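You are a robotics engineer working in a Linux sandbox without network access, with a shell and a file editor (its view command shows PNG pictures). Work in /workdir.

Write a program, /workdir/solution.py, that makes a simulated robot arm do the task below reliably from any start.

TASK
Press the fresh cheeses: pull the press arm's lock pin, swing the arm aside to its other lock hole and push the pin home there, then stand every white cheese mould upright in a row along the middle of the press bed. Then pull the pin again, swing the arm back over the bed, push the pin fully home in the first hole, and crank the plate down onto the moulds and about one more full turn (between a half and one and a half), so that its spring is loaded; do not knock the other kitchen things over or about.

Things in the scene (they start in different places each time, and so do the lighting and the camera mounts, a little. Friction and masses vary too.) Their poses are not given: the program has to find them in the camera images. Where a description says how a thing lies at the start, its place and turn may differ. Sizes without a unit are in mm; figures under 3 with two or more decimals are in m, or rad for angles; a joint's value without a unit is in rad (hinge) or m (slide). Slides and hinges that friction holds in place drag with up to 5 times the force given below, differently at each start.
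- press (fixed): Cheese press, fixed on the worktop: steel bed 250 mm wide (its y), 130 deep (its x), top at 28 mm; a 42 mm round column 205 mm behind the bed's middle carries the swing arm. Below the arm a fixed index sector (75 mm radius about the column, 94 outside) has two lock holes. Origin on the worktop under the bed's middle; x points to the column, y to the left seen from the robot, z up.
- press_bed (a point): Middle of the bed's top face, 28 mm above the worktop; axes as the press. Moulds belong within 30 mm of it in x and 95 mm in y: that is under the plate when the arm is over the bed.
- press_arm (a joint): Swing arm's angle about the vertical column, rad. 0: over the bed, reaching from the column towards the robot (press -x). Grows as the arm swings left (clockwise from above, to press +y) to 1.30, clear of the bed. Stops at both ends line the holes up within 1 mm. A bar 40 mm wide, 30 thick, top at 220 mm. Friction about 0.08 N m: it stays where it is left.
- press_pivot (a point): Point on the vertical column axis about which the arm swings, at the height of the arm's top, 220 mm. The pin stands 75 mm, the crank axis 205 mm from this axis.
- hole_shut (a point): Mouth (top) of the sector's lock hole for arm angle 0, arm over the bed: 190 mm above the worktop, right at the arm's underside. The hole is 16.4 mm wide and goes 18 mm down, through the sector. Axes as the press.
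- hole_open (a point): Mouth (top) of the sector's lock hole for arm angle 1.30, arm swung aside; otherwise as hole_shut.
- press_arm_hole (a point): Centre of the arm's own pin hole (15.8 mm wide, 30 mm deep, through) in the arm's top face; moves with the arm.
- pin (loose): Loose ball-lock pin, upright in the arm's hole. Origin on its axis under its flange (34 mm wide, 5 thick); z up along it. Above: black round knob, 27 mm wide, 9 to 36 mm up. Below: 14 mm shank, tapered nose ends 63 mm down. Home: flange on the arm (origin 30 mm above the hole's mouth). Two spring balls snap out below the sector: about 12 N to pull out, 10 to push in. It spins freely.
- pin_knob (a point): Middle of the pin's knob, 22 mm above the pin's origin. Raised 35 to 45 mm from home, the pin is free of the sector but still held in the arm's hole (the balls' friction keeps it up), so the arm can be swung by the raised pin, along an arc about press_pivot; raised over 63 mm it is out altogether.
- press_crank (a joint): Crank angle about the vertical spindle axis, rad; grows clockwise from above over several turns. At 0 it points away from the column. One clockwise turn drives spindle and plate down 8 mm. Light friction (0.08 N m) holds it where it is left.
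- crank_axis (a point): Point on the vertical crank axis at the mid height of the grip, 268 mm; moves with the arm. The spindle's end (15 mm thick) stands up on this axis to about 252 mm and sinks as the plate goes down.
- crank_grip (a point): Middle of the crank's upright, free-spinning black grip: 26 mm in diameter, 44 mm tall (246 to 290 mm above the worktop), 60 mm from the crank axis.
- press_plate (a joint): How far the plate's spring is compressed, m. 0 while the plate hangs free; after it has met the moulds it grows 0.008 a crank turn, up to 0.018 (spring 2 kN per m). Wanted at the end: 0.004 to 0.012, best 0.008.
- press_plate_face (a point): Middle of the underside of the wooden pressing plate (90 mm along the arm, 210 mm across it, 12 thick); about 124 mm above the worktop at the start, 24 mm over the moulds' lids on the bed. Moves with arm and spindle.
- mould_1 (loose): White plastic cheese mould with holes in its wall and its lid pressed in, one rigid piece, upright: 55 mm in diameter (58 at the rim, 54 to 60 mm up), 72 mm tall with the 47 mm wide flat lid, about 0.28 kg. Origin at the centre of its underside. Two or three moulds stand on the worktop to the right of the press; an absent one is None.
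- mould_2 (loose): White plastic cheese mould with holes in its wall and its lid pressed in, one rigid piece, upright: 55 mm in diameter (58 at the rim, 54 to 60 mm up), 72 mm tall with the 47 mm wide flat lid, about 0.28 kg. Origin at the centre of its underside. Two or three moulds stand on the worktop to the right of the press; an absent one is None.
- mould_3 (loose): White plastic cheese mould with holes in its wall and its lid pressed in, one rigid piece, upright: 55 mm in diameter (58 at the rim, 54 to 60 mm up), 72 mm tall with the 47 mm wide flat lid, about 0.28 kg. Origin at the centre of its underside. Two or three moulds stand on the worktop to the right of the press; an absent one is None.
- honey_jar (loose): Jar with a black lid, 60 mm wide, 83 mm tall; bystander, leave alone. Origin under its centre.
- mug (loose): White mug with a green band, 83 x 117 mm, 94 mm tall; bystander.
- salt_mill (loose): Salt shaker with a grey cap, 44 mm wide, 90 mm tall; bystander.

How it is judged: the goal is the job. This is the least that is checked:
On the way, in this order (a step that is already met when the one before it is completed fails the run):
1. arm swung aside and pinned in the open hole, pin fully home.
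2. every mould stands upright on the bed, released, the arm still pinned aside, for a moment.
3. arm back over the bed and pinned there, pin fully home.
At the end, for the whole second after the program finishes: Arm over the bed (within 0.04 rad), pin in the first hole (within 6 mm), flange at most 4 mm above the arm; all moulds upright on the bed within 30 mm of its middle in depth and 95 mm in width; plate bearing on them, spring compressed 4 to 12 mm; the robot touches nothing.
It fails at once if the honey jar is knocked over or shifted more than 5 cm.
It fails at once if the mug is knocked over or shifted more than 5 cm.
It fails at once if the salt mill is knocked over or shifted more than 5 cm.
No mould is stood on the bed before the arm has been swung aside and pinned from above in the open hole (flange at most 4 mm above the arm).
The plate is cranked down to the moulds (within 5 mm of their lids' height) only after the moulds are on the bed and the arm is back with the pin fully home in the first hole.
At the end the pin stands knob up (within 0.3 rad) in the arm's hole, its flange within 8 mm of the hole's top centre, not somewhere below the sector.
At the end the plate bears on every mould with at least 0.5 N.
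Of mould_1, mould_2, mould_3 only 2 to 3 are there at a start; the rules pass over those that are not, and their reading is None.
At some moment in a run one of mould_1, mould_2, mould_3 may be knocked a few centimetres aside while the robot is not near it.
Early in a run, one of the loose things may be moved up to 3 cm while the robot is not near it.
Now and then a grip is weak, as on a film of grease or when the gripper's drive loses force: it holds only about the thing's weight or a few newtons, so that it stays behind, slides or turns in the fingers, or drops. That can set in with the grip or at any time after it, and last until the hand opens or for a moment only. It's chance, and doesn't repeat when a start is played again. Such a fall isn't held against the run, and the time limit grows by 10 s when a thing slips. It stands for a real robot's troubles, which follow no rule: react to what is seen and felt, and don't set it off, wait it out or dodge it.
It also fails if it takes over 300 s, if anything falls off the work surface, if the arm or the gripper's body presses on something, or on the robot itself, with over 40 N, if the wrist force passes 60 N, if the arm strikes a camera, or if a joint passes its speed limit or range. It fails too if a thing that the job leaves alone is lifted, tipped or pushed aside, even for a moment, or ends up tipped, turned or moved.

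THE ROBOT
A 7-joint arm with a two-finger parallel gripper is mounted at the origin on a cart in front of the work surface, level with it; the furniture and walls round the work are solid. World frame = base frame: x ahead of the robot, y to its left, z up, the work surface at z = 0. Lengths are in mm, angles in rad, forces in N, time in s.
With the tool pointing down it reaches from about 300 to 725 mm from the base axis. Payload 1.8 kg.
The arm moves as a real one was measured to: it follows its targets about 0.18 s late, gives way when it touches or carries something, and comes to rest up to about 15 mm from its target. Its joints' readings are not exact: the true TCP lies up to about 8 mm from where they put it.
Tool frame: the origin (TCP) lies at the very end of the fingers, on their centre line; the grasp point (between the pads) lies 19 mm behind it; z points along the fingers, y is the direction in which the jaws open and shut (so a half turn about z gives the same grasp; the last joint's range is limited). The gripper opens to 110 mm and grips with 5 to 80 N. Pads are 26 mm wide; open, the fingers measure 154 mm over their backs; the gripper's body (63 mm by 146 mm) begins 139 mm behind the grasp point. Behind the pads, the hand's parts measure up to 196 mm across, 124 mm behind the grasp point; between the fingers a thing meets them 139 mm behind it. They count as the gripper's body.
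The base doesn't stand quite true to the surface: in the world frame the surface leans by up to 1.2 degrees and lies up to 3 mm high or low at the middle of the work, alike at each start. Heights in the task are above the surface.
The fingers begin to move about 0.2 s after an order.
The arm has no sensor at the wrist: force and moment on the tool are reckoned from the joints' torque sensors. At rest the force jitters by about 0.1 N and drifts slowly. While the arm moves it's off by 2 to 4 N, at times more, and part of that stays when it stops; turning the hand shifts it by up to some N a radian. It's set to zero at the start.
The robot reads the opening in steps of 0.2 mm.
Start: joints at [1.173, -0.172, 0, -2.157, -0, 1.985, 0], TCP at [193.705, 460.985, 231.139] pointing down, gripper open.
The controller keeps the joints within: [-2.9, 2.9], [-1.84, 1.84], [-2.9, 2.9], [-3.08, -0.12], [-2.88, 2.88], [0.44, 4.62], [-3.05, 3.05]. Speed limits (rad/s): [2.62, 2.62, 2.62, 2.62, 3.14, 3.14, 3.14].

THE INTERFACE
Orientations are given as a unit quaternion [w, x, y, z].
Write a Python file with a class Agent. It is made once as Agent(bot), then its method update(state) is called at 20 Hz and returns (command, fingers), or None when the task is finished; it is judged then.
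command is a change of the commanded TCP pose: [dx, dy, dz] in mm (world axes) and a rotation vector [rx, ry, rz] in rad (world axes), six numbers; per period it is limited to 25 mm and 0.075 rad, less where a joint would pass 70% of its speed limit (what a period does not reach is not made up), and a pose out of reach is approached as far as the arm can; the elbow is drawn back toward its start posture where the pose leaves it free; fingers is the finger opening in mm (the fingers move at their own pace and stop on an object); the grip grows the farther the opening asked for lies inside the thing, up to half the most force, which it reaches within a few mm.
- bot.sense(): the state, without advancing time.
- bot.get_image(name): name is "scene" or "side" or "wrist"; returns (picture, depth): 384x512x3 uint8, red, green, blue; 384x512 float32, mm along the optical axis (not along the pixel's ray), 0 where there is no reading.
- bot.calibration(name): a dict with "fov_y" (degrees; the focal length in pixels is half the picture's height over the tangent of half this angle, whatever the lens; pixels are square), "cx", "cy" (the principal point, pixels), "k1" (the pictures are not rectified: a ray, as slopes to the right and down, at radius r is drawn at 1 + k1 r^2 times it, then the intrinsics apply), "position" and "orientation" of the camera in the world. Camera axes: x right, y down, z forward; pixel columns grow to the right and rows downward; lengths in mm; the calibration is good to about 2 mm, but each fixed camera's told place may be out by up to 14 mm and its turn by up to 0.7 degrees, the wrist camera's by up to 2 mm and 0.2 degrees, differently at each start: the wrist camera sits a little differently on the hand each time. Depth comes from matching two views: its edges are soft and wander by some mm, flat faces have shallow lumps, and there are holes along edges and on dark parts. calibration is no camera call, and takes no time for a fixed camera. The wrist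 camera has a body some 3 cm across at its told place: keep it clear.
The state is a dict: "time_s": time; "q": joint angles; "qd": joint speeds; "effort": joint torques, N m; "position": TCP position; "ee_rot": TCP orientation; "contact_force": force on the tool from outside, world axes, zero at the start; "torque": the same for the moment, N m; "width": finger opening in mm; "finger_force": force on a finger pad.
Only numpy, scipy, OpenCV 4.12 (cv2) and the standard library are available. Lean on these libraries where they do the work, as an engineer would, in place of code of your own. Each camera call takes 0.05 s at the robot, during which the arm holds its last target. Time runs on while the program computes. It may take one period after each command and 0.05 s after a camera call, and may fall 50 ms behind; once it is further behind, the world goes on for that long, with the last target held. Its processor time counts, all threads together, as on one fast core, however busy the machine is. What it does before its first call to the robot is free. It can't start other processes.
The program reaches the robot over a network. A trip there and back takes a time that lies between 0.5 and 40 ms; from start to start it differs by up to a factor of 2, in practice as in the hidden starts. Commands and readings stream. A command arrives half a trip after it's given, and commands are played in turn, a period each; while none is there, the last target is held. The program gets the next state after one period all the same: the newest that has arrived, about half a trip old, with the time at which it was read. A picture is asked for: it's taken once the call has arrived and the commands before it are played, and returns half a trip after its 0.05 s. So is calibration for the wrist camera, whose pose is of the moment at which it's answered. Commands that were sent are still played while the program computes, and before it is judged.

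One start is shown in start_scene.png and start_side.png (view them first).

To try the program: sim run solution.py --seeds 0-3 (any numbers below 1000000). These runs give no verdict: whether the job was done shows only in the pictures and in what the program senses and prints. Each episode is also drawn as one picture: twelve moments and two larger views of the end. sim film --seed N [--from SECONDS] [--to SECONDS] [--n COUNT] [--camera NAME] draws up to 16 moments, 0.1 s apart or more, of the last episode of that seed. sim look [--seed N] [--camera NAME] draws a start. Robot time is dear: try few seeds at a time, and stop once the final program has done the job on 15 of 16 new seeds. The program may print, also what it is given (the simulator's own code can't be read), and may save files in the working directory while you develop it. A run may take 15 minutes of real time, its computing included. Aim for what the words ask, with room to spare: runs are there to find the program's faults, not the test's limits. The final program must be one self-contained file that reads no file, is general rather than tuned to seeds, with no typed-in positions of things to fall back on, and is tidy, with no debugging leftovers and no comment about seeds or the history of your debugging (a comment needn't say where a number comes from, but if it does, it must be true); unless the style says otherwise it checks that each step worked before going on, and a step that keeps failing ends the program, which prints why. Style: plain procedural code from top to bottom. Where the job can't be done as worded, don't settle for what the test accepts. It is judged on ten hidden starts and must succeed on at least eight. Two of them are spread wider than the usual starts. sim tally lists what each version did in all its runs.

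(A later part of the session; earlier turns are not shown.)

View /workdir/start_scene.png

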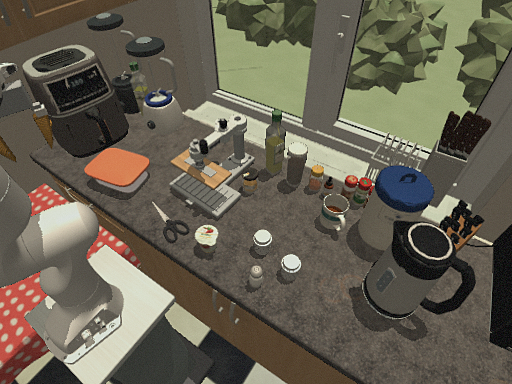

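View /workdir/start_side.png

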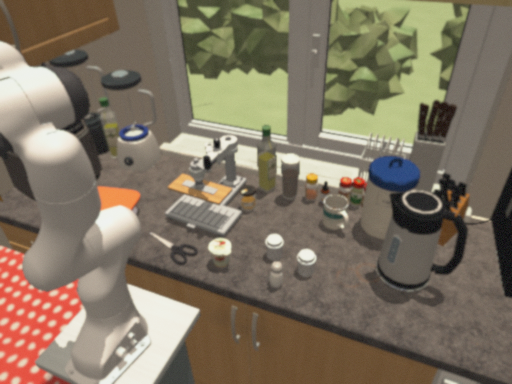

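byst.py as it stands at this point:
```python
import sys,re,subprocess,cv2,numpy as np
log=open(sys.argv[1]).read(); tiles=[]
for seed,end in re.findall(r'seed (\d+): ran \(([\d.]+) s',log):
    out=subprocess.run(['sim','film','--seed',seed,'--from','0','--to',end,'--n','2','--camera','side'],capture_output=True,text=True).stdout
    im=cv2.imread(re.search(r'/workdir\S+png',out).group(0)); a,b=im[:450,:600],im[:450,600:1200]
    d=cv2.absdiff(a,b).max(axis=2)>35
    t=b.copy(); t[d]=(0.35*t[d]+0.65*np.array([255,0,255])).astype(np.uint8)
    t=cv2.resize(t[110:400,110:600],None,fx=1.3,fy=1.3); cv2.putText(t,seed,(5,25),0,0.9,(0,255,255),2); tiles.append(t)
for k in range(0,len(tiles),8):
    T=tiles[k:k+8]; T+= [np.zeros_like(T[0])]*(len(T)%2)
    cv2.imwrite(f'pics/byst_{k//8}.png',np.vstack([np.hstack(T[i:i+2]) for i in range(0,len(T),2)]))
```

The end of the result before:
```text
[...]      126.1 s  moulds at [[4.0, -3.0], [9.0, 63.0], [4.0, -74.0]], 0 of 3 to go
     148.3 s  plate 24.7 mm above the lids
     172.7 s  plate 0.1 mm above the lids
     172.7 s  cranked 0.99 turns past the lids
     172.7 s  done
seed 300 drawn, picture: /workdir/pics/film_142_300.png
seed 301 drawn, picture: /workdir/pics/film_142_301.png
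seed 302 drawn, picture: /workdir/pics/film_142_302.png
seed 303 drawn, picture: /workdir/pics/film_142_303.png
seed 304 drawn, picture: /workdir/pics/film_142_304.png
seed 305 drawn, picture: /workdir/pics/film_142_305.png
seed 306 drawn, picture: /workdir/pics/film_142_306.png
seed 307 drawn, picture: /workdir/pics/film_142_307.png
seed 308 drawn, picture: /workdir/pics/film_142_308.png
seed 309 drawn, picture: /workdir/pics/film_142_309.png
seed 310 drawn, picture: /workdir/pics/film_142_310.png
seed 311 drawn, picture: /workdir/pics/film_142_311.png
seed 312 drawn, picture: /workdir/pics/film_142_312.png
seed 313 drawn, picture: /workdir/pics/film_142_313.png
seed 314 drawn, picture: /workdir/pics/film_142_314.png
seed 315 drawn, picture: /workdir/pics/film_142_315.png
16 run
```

```bash
cd /workdir && python3 byst.py data/final_b.txt; sim film --seed 314 --from 51.8 --to 62 --n 2 --camera wrist
```

View /workdir/pics/film_142_314.png

View /workdir/pics/byst_0.png

View /workdir/pics/byst_1.png

```text
picture: /workdir/pics/part_29_314.png
```

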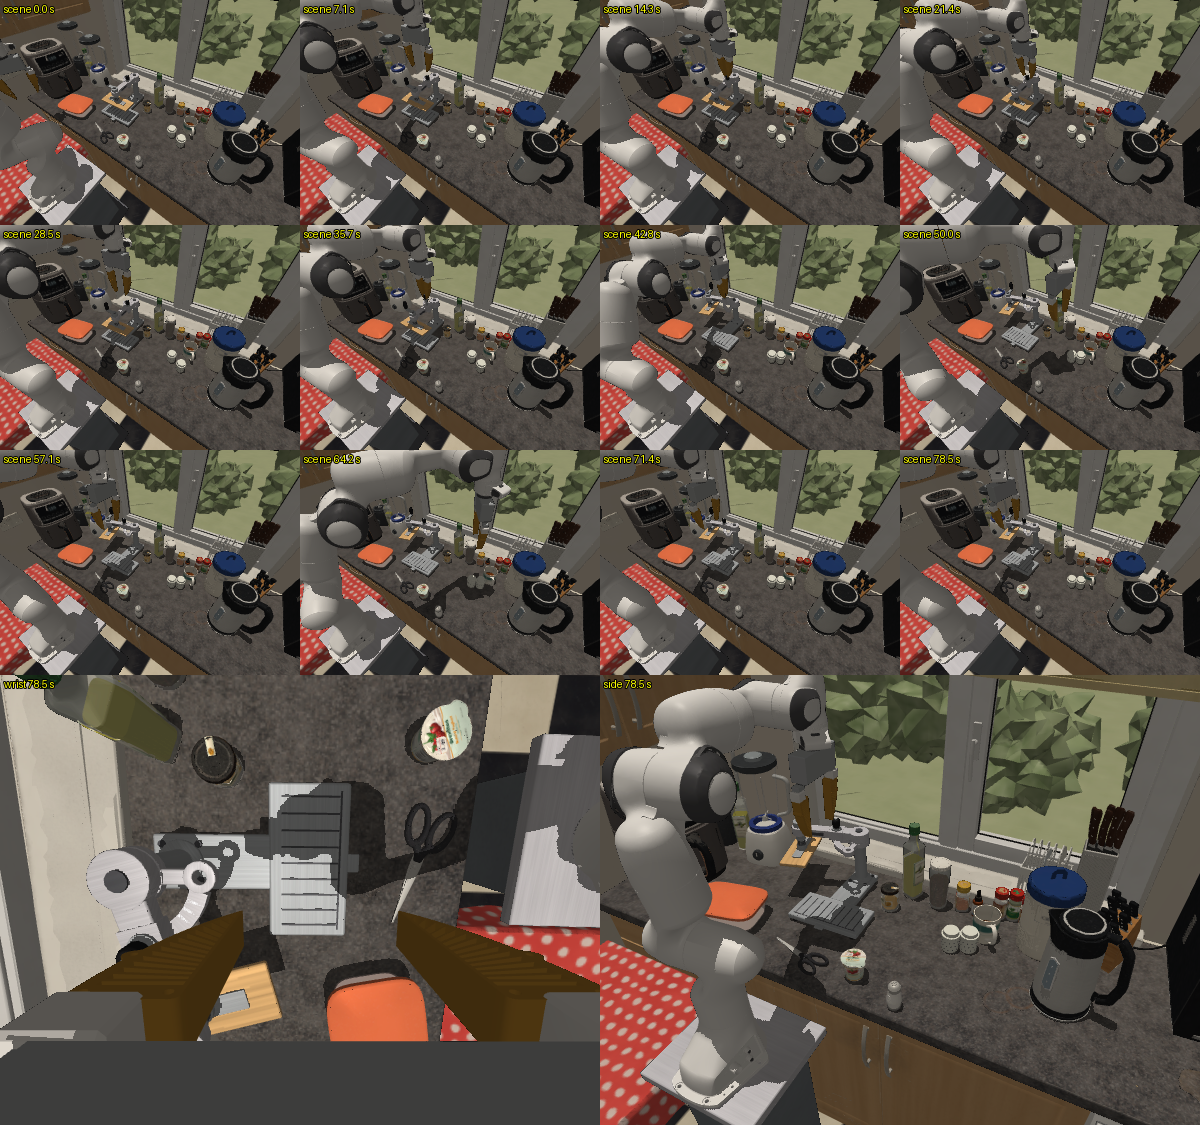

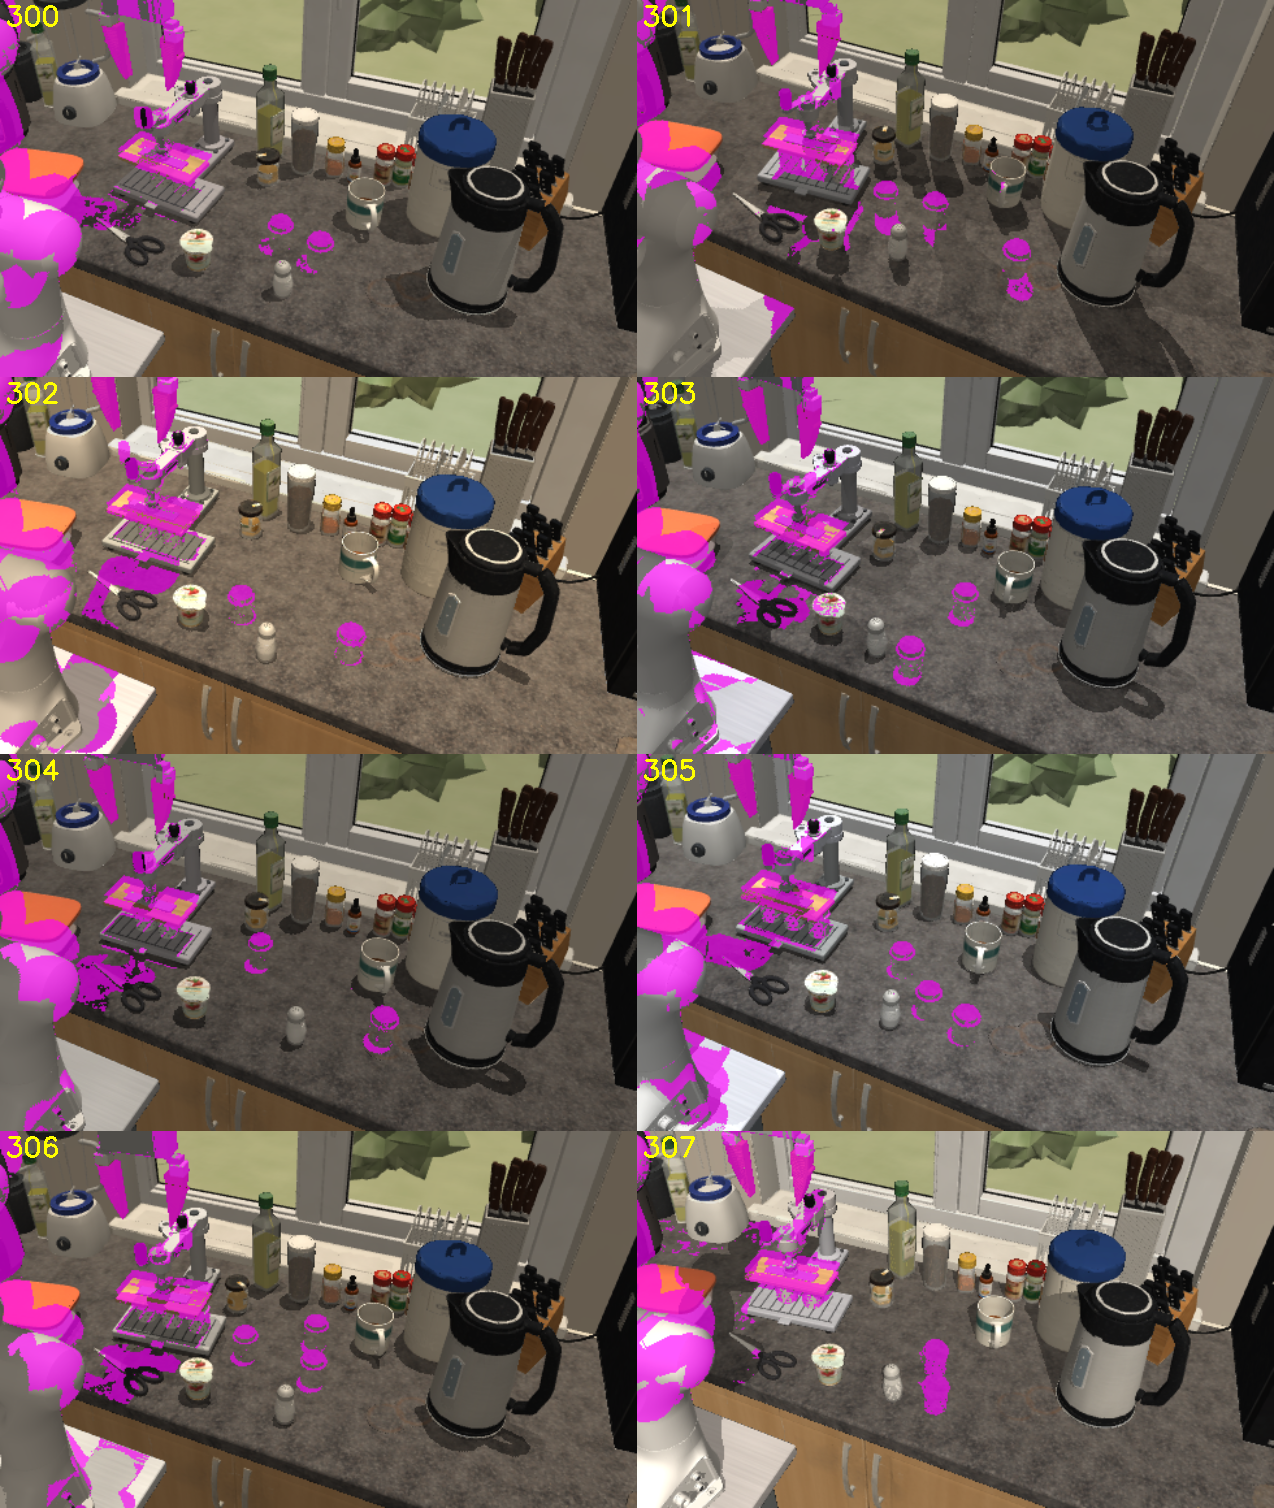

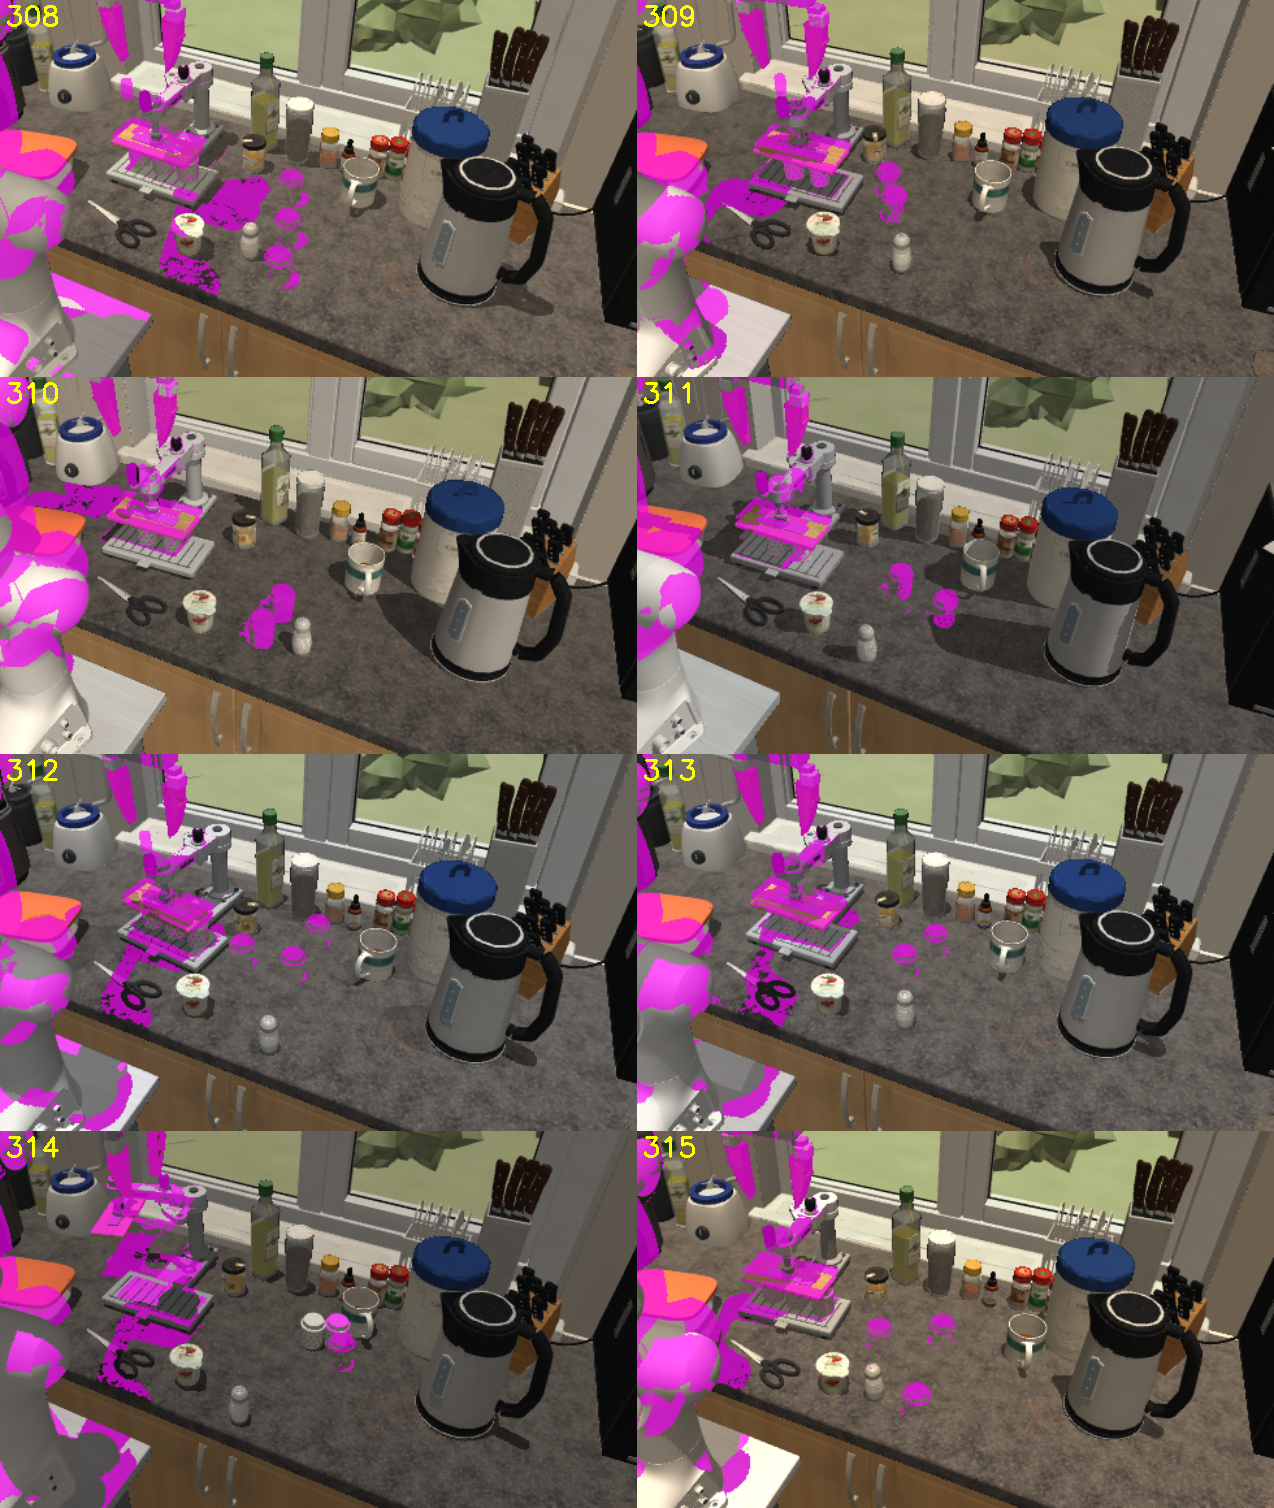

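```bash
cd /workdir && p=$(sim film --seed 303 --from 0 --to 149.7 --n 2 --camera side | grep -o '/workdir.*png'); q=$(sim film --seed 303 --from 53 --to 101.5 --n 2 --camera side | grep -o '/workdir.*png'); python3 - "$p" "$q" <<'EOF'
import sys,cv2,numpy as np
a=cv2.imread(sys.argv[1]); b=cv2.imread(sys.argv[2])
T=[im[255:335,x+215:x+315] for im,x in ((a,0),(b,0),(b,600),(a,600))]
cv2.imwrite('pics/pot.png',np.hstack([cv2.resize(t,None,fx=4,fy=4,interpolation=cv2.INTER_CUBIC) for t in T]))
T=[]
for s in range(300,316):
    im=cv2.imread(f'pics/film_142_{s}.png')[675:,600:][140:290,170:330]
    t=cv2.resize(im,None,fx=2.2,fy=2.2,interpolation=cv2.INTER_CUBIC); cv2.putText(t,str(s),(5,25),0,0.9,(0,255,255),2); T.append(t)
cv2.imwrite('pics/ends.png',np.vstack([np.hstack(T[i:i+4]) for i in range(0,16,4)]))
EOF
```

View /workdir/pics/pot.png

View /workdir/pics/ends.png

View /workdir/pics/part_29_314.png

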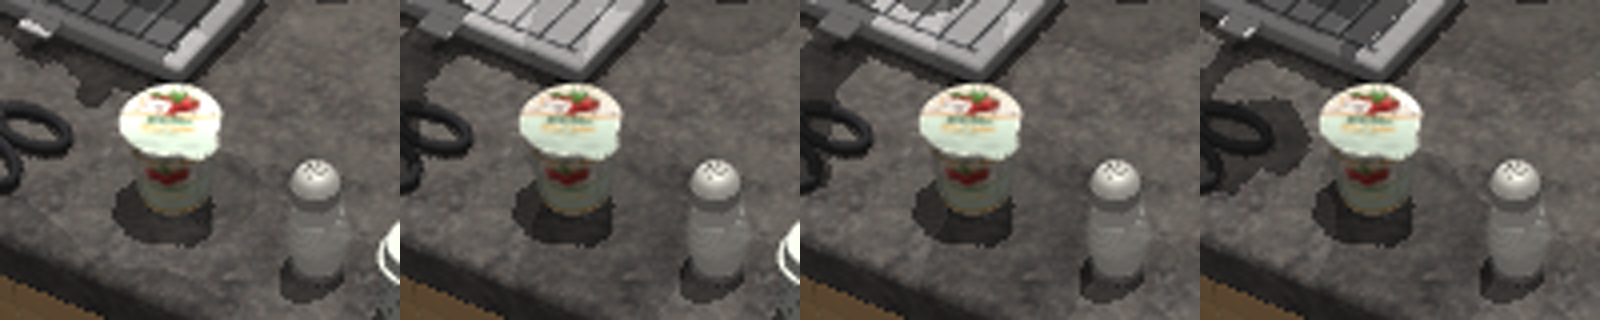

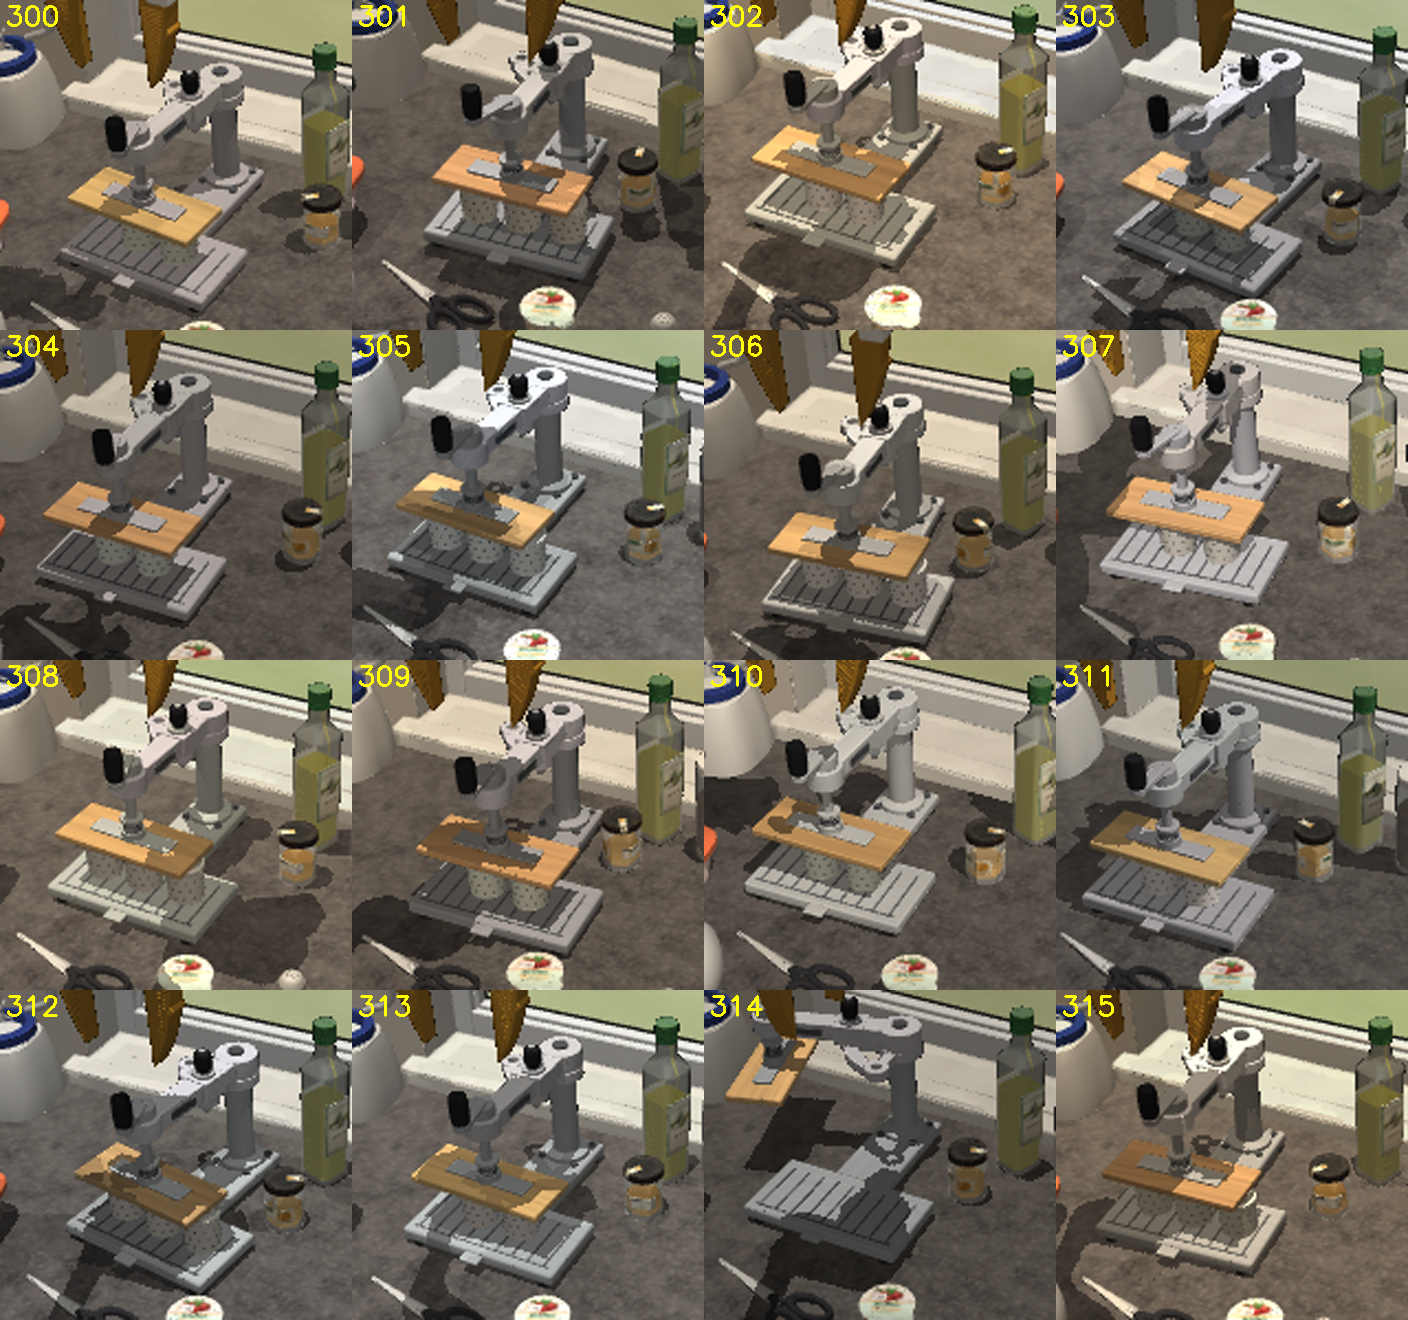

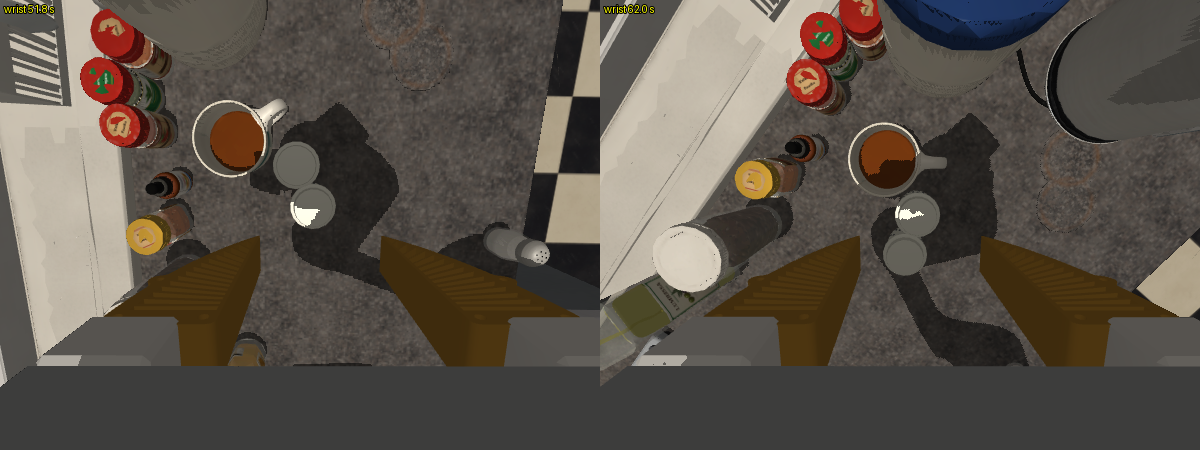

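```bash
cd /workdir && sim tally | tail -15; wc -l solution.py; grep -nE "seed|pickle|open\(|TODO|debug" solution.py; awk 'length>120' solution.py
```

```text
versions 1-3: 22 runs
version 4, topple.py: 1 runs, on seeds 5; peak wrist force 5 N, highest fall 8 mm, largest shift of a thing to be left alone 0 mm
version 5, topple.py: 1 runs, on seeds 5; peak wrist force 32 N, highest fall 11 mm, largest shift of a thing to be left alone 0 mm
version 6, scan.py: 30 runs, on seeds 20-49; peak wrist force 0 N, highest fall 0 mm, largest shift of a thing to be left alone 0 mm
version 7, weak.py: 1 runs, on seeds 12; peak wrist force 28 N, highest fall 44 mm, largest shift of a thing to be left alone 0 mm
version 8, solution.py: 16 runs, on seeds 100-115; peak wrist force 59 N, highest fall 0 mm, largest shift of a thing to be left alone 1 mm
version 9, solution.py: 3 runs, on seeds 105,112,115; peak wrist force 30 N, highest fall 0 mm, largest shift of a thing to be left alone 0 mm
version 10, rowtest.py: 2 runs, on seeds 112,205; peak wrist force 29 N, highest fall 0 mm, largest shift of a thing to be left alone 0 mm
version 11, solution.py: 8 runs, on seeds 200-207; peak wrist force 31 N, highest fall 0 mm, largest shift of a thing to be left alone 1 mm
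version 12, grab.py: 1 runs, on seeds 200; peak wrist force 2 N, highest fall 0 mm, largest shift of a thing to be left alone 0 mm
version 13, grab.py: 1 runs, on seeds 200; peak wrist force 2 N, highest fall 0 mm, largest shift of a thing to be left alone 0 mm
version 14, scan2.py: 40 runs, on seeds 20-59; peak wrist force 0 N, highest fall 0 mm, largest shift of a thing to be left alone 0 mm
version 15, solution.py as it stands: 16 runs, on seeds 300-315; peak wrist force 31 N, highest fall 0 mm, largest shift of a thing to be left alone 0 mm
1065 solution.py
```

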